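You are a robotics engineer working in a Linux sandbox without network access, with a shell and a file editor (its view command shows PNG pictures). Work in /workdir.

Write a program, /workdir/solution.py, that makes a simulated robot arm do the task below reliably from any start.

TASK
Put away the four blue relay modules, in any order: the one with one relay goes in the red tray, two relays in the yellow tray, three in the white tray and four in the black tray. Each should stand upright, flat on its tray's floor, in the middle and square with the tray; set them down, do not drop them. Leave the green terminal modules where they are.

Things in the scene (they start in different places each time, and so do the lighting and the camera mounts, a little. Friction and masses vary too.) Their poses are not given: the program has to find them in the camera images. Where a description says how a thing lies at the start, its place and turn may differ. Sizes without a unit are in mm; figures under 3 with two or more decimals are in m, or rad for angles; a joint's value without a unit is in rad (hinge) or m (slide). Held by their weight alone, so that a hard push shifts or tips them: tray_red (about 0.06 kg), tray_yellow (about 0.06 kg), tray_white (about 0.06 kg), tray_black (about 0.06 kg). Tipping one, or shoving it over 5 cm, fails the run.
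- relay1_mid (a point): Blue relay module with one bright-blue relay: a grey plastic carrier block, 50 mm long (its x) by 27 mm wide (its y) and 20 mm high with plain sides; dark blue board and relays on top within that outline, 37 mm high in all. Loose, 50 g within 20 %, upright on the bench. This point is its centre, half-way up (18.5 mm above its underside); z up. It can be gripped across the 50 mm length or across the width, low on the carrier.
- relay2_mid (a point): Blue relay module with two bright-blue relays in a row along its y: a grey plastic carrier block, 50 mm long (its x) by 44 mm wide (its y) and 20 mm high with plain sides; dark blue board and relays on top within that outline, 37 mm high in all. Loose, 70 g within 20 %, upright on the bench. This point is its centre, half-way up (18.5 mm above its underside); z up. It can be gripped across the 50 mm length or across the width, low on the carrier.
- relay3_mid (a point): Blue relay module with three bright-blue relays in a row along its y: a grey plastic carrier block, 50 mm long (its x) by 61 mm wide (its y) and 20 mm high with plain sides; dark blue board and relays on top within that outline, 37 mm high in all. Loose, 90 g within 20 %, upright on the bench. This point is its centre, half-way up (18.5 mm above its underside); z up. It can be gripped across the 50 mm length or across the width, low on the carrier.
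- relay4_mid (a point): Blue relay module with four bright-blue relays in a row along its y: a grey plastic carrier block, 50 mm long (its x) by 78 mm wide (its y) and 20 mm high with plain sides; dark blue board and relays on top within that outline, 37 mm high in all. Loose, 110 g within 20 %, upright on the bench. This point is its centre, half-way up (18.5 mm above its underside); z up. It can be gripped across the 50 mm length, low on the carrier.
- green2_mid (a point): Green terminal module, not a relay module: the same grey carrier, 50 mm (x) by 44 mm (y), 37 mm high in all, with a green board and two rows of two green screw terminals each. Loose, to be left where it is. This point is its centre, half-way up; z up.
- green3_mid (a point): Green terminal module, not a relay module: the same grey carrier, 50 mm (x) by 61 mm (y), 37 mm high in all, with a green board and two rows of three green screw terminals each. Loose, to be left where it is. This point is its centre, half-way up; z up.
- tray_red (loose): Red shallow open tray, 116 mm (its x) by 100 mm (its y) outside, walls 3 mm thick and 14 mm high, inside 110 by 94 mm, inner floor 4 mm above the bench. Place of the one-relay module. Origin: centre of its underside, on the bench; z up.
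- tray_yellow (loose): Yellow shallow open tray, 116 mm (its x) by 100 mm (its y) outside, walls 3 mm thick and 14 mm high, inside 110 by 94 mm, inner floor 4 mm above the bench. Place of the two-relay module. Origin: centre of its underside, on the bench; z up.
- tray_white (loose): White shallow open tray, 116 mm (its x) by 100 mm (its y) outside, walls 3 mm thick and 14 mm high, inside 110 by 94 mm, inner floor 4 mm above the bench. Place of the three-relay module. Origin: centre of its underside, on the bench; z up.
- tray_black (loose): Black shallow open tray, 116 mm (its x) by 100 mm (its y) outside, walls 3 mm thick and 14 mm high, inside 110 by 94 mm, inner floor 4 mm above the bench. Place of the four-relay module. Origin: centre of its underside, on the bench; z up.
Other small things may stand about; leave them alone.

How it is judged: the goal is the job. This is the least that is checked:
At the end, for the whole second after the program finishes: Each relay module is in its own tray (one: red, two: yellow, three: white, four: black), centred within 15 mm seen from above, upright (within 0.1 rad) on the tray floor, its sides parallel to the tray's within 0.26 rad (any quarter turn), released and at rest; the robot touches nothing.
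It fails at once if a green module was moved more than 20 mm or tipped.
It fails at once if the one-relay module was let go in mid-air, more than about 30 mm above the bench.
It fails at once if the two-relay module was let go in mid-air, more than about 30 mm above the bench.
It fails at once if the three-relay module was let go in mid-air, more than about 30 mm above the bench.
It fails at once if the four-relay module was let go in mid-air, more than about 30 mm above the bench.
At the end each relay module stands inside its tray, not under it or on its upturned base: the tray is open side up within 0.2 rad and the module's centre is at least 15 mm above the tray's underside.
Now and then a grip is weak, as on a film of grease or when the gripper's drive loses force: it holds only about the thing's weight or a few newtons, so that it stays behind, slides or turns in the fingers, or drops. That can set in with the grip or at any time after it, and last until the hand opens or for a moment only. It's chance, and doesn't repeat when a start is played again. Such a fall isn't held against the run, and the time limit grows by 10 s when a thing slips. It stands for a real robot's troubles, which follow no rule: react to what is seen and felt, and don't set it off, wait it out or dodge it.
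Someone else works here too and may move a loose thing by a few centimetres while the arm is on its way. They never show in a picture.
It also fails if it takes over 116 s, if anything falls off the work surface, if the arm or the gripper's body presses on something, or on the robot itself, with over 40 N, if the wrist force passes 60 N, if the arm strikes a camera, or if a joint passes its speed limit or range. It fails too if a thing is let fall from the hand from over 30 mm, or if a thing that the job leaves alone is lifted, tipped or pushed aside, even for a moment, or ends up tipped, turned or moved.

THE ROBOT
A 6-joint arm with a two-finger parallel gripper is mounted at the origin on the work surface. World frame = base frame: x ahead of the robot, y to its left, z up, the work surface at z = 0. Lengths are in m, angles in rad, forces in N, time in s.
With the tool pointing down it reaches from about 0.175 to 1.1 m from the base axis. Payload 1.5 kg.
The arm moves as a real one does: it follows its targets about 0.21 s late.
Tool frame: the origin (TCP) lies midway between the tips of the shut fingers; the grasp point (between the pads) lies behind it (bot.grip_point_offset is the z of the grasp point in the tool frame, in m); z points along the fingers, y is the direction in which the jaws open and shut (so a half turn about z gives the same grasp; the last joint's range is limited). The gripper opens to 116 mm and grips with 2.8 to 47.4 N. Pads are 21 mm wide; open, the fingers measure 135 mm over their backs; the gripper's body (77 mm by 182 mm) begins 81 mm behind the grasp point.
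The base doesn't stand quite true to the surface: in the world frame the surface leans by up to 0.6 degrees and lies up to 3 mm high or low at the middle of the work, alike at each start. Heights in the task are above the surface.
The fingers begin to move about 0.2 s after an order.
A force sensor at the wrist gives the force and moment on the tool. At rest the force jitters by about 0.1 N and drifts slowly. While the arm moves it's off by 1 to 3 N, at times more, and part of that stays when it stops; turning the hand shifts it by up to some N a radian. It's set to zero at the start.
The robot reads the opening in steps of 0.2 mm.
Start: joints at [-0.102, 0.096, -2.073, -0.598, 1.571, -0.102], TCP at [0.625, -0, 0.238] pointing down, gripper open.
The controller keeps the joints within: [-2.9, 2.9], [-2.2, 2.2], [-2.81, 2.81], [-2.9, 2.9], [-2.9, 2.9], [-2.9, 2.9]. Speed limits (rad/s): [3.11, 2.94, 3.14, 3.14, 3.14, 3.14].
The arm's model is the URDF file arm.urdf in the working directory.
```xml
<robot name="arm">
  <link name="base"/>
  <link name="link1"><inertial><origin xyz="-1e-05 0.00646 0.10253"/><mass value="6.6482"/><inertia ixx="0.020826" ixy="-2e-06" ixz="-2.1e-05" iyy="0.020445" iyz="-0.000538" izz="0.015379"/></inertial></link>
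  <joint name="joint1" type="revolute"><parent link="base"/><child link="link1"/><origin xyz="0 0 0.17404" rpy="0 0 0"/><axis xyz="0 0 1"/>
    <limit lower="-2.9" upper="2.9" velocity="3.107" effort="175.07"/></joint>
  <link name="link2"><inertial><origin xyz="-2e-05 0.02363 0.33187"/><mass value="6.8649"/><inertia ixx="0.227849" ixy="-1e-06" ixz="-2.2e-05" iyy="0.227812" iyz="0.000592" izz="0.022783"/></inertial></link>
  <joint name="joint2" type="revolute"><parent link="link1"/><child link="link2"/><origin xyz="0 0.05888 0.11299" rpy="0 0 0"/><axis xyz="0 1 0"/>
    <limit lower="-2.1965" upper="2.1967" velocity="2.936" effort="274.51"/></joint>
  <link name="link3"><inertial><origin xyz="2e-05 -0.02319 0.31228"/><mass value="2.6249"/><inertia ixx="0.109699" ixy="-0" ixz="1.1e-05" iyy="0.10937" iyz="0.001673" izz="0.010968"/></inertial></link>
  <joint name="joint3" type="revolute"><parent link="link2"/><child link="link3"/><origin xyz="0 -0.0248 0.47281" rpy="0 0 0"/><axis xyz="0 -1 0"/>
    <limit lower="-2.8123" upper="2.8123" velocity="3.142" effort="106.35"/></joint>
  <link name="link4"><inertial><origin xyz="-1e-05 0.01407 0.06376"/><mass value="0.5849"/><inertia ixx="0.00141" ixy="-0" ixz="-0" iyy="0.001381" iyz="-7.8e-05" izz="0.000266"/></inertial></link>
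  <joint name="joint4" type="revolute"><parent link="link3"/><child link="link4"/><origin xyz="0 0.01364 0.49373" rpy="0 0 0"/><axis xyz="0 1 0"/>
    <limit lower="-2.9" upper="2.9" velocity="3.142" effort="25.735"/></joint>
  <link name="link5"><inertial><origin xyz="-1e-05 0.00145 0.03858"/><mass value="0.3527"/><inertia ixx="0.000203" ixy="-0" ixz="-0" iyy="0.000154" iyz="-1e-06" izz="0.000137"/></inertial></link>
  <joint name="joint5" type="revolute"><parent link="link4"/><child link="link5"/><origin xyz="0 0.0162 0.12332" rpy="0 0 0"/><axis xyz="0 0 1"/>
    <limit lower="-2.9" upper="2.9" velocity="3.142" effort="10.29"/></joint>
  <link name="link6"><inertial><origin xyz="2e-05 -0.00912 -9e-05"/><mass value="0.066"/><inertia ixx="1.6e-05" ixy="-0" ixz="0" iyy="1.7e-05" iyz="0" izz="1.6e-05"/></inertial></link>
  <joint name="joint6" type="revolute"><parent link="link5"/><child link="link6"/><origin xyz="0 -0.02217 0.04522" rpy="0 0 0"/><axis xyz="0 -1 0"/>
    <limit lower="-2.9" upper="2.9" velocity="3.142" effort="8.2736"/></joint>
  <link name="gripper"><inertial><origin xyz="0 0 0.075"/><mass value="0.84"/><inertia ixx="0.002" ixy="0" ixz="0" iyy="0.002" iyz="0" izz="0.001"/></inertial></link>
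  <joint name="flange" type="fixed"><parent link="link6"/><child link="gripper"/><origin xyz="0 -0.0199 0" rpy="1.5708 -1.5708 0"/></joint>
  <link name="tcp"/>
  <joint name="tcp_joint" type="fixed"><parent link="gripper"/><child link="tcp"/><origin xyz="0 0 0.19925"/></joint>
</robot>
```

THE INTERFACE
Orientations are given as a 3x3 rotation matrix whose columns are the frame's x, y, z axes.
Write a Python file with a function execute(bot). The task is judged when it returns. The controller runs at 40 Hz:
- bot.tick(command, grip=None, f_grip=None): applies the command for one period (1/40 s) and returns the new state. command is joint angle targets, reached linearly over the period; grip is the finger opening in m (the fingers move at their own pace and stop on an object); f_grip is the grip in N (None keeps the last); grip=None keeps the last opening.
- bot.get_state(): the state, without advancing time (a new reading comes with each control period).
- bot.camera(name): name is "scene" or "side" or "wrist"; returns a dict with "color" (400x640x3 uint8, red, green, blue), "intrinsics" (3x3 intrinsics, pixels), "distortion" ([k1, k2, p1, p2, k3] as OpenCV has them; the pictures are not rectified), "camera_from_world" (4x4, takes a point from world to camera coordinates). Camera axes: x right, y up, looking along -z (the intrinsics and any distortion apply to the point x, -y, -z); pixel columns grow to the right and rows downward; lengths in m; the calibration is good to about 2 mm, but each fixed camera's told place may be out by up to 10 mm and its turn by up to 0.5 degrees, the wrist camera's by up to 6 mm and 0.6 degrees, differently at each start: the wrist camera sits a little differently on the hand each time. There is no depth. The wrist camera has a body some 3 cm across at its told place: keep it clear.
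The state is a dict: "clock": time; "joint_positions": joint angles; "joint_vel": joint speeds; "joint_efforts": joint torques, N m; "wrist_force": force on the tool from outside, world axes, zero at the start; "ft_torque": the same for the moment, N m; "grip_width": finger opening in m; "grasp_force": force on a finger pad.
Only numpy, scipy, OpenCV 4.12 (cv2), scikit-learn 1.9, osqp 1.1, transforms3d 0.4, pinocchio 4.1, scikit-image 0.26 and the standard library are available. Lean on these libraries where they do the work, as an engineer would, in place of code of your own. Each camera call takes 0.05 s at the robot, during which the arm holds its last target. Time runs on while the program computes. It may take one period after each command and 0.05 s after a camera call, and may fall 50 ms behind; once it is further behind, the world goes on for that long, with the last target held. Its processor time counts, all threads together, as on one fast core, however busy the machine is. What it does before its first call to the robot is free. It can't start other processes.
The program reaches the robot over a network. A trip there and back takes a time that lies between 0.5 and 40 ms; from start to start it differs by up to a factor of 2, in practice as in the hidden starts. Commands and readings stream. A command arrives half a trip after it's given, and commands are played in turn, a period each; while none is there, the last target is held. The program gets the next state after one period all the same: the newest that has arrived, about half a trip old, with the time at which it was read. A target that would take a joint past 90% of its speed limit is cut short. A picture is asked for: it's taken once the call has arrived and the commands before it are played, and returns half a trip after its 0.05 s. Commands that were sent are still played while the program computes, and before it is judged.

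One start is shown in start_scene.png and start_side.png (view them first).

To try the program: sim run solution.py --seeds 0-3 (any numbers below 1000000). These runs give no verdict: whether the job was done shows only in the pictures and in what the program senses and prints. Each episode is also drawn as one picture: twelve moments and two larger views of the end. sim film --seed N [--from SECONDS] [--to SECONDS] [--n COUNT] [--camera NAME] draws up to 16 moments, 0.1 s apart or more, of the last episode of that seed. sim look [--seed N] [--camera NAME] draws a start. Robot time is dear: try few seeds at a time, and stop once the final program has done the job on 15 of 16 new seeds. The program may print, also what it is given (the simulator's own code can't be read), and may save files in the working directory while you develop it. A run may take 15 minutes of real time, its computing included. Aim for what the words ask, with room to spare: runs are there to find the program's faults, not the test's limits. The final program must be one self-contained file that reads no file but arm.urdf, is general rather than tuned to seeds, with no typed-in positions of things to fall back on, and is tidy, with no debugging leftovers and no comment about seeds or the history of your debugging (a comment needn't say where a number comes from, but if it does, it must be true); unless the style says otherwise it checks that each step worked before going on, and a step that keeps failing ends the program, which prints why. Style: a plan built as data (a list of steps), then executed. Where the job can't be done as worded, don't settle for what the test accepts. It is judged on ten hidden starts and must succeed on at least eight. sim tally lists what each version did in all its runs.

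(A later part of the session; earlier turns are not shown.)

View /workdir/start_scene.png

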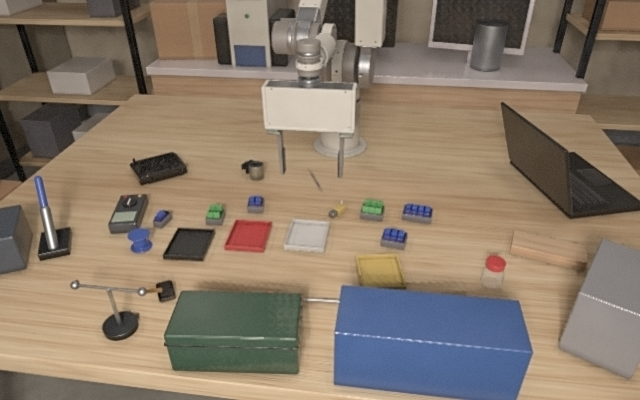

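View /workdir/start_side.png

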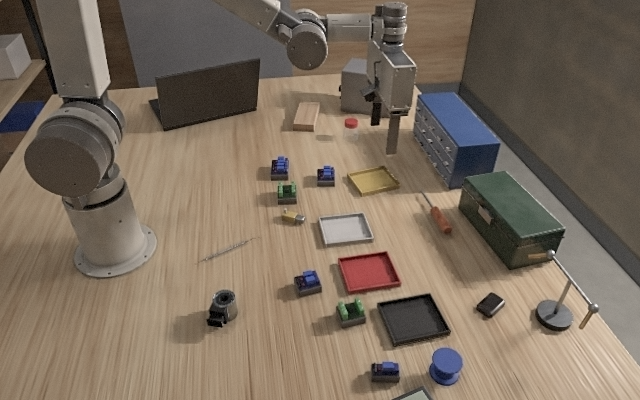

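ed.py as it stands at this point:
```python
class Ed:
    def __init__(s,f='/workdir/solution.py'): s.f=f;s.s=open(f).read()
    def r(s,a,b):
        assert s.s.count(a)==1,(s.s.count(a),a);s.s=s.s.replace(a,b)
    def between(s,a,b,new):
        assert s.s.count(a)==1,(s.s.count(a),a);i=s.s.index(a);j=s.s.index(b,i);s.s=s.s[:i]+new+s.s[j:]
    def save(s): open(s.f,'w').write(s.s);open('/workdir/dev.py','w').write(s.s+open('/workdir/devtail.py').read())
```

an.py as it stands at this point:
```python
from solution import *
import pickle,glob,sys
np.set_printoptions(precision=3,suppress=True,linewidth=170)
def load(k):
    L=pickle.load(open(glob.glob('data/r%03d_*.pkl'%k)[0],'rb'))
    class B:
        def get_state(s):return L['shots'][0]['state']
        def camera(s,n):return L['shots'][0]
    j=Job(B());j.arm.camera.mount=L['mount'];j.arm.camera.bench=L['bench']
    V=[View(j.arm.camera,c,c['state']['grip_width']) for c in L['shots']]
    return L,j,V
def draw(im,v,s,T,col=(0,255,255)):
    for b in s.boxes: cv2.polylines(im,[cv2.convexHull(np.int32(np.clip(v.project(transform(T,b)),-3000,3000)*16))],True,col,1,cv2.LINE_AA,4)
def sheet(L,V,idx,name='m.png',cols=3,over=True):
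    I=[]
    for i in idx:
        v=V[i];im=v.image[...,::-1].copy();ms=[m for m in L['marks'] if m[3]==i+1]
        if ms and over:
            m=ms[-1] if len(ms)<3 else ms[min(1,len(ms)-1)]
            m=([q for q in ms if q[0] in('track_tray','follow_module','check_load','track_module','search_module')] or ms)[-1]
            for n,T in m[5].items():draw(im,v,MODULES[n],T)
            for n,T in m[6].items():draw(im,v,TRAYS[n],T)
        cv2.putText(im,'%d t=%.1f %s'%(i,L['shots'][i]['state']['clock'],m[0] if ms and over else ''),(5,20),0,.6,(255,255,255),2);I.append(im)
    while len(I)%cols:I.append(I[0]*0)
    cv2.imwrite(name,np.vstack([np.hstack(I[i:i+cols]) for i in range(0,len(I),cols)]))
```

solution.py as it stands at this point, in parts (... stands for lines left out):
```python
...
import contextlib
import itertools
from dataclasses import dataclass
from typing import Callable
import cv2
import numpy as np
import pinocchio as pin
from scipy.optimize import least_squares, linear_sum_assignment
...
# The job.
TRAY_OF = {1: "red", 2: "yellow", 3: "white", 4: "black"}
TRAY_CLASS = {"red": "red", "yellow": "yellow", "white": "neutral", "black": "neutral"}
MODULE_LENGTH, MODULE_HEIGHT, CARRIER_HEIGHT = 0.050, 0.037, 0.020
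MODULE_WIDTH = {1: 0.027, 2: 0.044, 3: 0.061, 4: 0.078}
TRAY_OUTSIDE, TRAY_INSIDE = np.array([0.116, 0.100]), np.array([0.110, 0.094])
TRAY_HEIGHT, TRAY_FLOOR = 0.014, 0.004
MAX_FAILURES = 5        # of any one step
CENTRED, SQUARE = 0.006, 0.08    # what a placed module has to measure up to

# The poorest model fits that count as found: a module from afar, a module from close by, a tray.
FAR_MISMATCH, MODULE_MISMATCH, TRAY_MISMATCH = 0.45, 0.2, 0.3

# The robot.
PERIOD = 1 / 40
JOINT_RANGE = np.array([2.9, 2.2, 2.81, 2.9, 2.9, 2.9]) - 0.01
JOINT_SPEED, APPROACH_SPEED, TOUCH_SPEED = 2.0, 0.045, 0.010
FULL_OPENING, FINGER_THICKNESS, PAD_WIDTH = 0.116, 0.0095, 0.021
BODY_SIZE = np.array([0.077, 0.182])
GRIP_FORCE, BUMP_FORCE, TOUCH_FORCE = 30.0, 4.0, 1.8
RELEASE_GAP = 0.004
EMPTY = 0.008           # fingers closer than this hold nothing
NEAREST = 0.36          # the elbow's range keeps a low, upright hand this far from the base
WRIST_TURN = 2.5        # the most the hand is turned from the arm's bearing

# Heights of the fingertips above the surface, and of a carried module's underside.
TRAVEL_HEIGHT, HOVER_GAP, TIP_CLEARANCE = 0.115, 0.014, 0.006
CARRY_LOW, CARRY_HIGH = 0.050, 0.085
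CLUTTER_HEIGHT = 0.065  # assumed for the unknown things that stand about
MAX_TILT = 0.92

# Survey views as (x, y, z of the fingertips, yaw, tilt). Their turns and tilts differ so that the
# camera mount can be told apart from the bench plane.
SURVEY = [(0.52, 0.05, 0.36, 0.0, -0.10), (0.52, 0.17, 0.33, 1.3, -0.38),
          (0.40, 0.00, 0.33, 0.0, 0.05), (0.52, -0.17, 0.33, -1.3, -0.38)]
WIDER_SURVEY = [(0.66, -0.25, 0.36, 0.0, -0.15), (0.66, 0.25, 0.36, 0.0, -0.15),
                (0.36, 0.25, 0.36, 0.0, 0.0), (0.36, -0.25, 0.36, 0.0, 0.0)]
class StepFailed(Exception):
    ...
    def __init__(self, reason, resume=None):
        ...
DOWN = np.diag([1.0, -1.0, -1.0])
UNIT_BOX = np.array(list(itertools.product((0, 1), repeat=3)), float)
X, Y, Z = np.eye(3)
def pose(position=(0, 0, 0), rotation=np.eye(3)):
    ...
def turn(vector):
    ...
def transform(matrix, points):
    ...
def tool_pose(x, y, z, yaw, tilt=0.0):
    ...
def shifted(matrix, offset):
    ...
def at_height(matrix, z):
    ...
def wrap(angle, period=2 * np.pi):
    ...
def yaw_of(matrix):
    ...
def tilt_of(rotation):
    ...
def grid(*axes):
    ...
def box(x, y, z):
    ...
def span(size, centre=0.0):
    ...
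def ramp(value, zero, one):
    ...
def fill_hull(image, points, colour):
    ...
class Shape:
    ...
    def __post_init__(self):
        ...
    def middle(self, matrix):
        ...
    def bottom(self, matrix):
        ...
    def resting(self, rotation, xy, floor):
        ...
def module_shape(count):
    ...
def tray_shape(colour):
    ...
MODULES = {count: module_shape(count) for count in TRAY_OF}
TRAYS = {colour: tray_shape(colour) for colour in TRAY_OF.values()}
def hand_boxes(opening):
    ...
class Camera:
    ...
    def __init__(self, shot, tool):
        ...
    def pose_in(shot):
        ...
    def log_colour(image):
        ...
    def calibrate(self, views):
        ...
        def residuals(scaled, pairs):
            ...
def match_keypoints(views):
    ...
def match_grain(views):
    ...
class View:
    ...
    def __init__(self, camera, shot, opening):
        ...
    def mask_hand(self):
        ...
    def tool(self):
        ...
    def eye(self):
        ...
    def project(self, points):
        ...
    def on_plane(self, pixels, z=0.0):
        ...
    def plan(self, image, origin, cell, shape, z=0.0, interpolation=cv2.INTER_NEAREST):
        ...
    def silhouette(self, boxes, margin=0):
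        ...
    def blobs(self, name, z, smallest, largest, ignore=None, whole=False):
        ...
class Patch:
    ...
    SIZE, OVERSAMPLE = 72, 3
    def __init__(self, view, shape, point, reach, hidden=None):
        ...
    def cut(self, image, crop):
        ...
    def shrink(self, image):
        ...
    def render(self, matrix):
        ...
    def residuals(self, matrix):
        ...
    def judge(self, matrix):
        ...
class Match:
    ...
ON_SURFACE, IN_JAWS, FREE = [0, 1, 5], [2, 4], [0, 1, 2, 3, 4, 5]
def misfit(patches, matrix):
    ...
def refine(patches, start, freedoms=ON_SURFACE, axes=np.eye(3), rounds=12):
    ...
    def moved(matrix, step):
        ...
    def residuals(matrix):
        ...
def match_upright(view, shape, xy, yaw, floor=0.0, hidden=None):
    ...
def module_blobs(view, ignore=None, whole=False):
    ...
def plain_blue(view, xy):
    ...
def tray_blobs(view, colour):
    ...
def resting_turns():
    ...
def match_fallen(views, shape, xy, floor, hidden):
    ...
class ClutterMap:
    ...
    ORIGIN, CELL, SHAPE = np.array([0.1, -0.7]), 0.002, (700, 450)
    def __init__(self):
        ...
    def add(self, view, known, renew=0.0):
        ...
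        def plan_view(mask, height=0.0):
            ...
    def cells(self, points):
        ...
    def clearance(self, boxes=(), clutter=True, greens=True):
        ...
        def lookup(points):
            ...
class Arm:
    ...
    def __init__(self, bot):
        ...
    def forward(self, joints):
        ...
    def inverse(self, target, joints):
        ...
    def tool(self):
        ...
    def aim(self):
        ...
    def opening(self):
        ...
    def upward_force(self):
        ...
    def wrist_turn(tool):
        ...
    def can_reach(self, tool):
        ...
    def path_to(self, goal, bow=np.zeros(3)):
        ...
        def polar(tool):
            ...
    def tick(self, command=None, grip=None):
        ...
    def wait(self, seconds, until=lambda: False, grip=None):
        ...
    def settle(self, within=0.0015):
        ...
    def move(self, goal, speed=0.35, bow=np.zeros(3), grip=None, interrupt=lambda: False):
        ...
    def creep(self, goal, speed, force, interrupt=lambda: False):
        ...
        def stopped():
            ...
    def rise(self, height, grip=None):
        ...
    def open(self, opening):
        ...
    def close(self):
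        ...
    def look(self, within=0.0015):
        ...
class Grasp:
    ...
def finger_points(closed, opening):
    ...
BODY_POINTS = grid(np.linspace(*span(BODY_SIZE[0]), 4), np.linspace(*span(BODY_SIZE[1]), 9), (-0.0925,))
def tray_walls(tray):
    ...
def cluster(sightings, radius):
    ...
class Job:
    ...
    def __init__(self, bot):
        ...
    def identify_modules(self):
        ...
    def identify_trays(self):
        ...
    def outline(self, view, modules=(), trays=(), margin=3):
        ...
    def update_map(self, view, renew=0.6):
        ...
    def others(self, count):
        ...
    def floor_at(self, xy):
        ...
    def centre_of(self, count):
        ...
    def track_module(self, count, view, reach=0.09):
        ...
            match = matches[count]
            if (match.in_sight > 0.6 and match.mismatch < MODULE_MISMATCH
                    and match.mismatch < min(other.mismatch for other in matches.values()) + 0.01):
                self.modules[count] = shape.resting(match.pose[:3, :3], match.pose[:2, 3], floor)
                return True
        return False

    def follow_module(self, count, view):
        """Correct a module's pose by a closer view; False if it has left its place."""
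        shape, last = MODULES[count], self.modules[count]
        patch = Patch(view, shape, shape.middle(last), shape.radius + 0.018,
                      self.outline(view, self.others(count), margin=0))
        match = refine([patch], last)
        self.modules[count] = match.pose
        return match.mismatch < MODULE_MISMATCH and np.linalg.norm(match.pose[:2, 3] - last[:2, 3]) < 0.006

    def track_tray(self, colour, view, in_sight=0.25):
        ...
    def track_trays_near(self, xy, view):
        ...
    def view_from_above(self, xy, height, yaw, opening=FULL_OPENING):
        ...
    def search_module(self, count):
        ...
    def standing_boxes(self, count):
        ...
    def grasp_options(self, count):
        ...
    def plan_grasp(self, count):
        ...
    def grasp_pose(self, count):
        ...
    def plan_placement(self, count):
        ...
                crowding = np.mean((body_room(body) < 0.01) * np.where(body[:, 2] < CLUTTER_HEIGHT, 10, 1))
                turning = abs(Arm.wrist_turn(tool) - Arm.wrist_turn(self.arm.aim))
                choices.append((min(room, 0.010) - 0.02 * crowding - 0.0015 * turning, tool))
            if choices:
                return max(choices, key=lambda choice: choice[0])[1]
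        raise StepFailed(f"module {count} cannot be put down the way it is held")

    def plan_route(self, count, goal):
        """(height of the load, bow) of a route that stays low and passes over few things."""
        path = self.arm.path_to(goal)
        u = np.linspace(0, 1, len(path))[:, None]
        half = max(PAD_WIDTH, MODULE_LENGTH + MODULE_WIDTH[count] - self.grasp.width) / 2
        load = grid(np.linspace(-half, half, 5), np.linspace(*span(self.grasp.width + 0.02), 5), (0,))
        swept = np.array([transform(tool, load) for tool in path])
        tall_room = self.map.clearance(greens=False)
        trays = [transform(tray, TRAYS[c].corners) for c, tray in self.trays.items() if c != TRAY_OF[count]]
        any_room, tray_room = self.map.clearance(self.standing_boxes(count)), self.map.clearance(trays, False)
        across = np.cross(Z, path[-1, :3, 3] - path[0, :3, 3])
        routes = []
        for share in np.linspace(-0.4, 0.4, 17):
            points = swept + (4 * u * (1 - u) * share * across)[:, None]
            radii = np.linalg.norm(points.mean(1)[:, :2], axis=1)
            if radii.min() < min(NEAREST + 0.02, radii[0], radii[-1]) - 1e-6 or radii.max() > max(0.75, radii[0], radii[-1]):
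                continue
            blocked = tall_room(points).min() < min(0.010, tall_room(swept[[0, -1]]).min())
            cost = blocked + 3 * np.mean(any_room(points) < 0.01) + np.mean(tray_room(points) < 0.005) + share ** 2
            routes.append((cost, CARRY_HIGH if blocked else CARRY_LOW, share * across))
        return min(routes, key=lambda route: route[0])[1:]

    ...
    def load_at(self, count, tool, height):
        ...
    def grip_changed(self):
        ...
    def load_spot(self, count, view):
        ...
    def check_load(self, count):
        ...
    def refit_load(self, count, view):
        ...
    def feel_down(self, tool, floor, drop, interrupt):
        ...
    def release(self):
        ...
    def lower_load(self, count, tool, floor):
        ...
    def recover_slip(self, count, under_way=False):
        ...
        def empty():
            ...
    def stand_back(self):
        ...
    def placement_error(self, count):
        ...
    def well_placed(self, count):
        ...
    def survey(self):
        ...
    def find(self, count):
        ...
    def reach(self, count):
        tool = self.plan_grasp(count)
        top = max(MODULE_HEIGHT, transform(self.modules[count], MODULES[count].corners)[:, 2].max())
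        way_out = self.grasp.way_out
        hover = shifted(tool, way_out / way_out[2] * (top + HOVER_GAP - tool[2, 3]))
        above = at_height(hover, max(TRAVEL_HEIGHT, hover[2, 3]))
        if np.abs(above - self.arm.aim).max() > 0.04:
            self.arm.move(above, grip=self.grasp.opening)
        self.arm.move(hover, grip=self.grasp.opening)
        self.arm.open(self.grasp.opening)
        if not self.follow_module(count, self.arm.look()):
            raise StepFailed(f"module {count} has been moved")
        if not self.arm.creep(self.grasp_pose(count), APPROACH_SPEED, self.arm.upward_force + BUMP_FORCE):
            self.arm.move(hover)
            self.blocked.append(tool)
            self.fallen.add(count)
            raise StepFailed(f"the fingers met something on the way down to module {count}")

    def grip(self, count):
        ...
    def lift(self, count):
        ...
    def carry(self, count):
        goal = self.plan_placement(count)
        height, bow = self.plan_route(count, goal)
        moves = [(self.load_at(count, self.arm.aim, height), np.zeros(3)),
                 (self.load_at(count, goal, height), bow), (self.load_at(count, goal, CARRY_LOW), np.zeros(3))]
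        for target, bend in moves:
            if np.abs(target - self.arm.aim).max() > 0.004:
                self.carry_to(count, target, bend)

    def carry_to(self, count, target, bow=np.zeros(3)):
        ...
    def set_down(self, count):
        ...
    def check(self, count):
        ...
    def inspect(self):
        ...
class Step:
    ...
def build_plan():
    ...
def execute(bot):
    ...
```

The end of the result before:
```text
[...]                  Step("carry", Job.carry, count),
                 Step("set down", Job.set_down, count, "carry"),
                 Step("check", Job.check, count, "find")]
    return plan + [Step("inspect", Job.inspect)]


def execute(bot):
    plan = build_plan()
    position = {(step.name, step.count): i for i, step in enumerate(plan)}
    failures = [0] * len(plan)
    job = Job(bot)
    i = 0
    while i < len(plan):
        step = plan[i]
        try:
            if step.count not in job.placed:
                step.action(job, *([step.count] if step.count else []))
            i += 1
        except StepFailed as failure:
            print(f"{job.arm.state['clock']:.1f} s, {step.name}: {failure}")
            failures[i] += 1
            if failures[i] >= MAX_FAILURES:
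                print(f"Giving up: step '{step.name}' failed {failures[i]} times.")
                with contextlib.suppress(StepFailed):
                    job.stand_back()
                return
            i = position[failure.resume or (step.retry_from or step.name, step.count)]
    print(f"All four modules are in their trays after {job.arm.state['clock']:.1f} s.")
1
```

```bash
cd /workdir; python - <<'E'
from ed import Ed
e=Ed()
e.between("            if radii.min() < min(NEAREST","            routes.append",'''            if share != 0 and (radii.min() < NEAREST + 0.02 or radii.max() > 0.75):
                continue
            blocked = tall_room(points).min() < 0.008
            cost = blocked + 3 * np.mean(any_room(points) < 0.01) + np.mean(tray_room(points) < 0.005) + share ** 2
''')
e.r("np.linspace(-0.4, 0.4, 17)","np.arange(-8, 9) * 0.05")
e.r('''MAX_FAILURES = 5        # of any one step
CENTRED, SQUARE = 0.006, 0.08    # what a placed module has to measure up to
''','''CENTRED, SQUARE = 0.006, 0.08       # what a placed module has to measure up to
MAX_FAILURES = 5                    # of any one step
''')
e.r('''# Heights of the fingertips above the surface, and of a carried module's underside.
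TRAVEL_HEIGHT, HOVER_GAP, TIP_CLEARANCE = 0.115, 0.014, 0.006
CARRY_LOW, CARRY_HIGH = 0.050, 0.085
CLUTTER_HEIGHT = 0.065  # assumed for the unknown things that stand about
MAX_TILT = 0.92
''','''# Heights.
TRAVEL_HEIGHT = 0.115                   # of the fingertips, when moving empty
HOVER_GAP = 0.014                       # of the fingertips over a module, for the last look
TIP_CLEARANCE = 0.006                   # of the fingertips over a module's underside, when gripping
CARRY_LOW, CARRY_HIGH = 0.050, 0.085    # of a carried module: over modules, over unknown things
CLUTTER_HEIGHT = 0.065                  # assumed for the unknown things that stand about
''')
e.r("WRIST_TURN = 2.5        # the most the hand is turned from the arm's bearing\n","WRIST_TURN = 2.5        # the most the hand is turned from the arm's bearing\nMAX_TILT = 0.92         # the most it is tilted to put a module down\n")
e.save()
E
python - <<'E'
from an import *
R={}
for k in list(range(1,10))+[12,13,14,16]:
    L,j,V=load(k);hi=[]
    for v in V[1:6]:
        j.modules=L['marks'][0][5];j.trays=L['marks'][0][6];j.update_map(v,0)
    for m in L['marks']:
        v=V[m[3]-1];j.modules=dict(m[5]);j.trays=dict(m[6])
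        if m[0]=='find':j.update_map(v)
        if m[0] in('follow_module','find','check'):
            n=m[1];s=MODULES[n];T=m[5][n];r=refine([Patch(v,s,s.middle(T),s.radius+.018,j.outline(v,j.others(n),margin=0))],T)
            R.setdefault((m[0],n),[]).append(r.mismatch)
        if m[0] in('set_down','check'):
            c=TRAY_OF[m[1]];s=TRAYS[c];T=m[6][c]
            if m[0]=='check':r=refine([Patch(v,s,s.middle(T),s.radius+.018,j.outline(v,j.modules))],T);R.setdefault((m[0],c),[]).append(r.mismatch)
        if m[0]=='plan_route':
            n=m[1];j.arm.command=L['shots'][m[3]-1]['state']['joint_positions'];j.grasp=Grasp(m[7],.05,.06,Z);hi.append(j.plan_route(n,j.plan_placement(n))[0])
    print(k,hi)
for k,v in sorted(R.items(),key=str):print(k,np.sort(v)[-3:],np.median(v).round(3))
E
```

```text
1 [0.05, 0.05, 0.05, 0.05]
2 [0.05, 0.05, 0.05, 0.05]
3 [0.05, 0.05, 0.05, 0.05]
4 [0.05, 0.05, 0.05, 0.05]
5 [0.05, 0.05, 0.05, 0.05]
6 [0.05, 0.05, 0.05, 0.05]
7 [0.05, 0.05, 0.05, 0.05]
8 [0.05, 0.05, 0.05, 0.05]
9 [0.05, 0.05, 0.05, 0.05]
12 [0.05, 0.05, 0.05, 0.05]
13 [0.05, 0.05, 0.05, 0.05, 0.05]
14 [0.05, 0.05, 0.05, 0.05]
16 [0.05, 0.05, 0.05, 0.05, 0.05, 0.05]
('check', 'black') [0.013 0.027 0.033] 0.009
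('check', 'red') [0.009 0.009 0.011] 0.007
('check', 'white') [0.001 0.001 0.001] 0.001
('check', 'yellow') [0.01  0.017 0.023] 0.006
('check', 1) [0.034 0.037 0.041] 0.026
('check', 2) [0.057 0.06  0.093] 0.023
('check', 3) [0.009 0.011 0.011] 0.007
('check', 4) [0.014 0.025 0.027] 0.01
('find', 1) [0.044 0.045 0.069] 0.026
('find', 2) [0.042 0.054 0.065] 0.015
('find', 3) [0.019 0.021 0.043] 0.013
('find', 4) [0.019 0.02  0.024] 0.012
('follow_module', 1) [0.086 0.086 0.095] 0.028
('follow_module', 2) [0.06  0.066 0.077] 0.032
('follow_module', 3) [0.052 0.056 0.056] 0.034
('follow_module', 4) [0.041 0.043 0.044] 0.028
```

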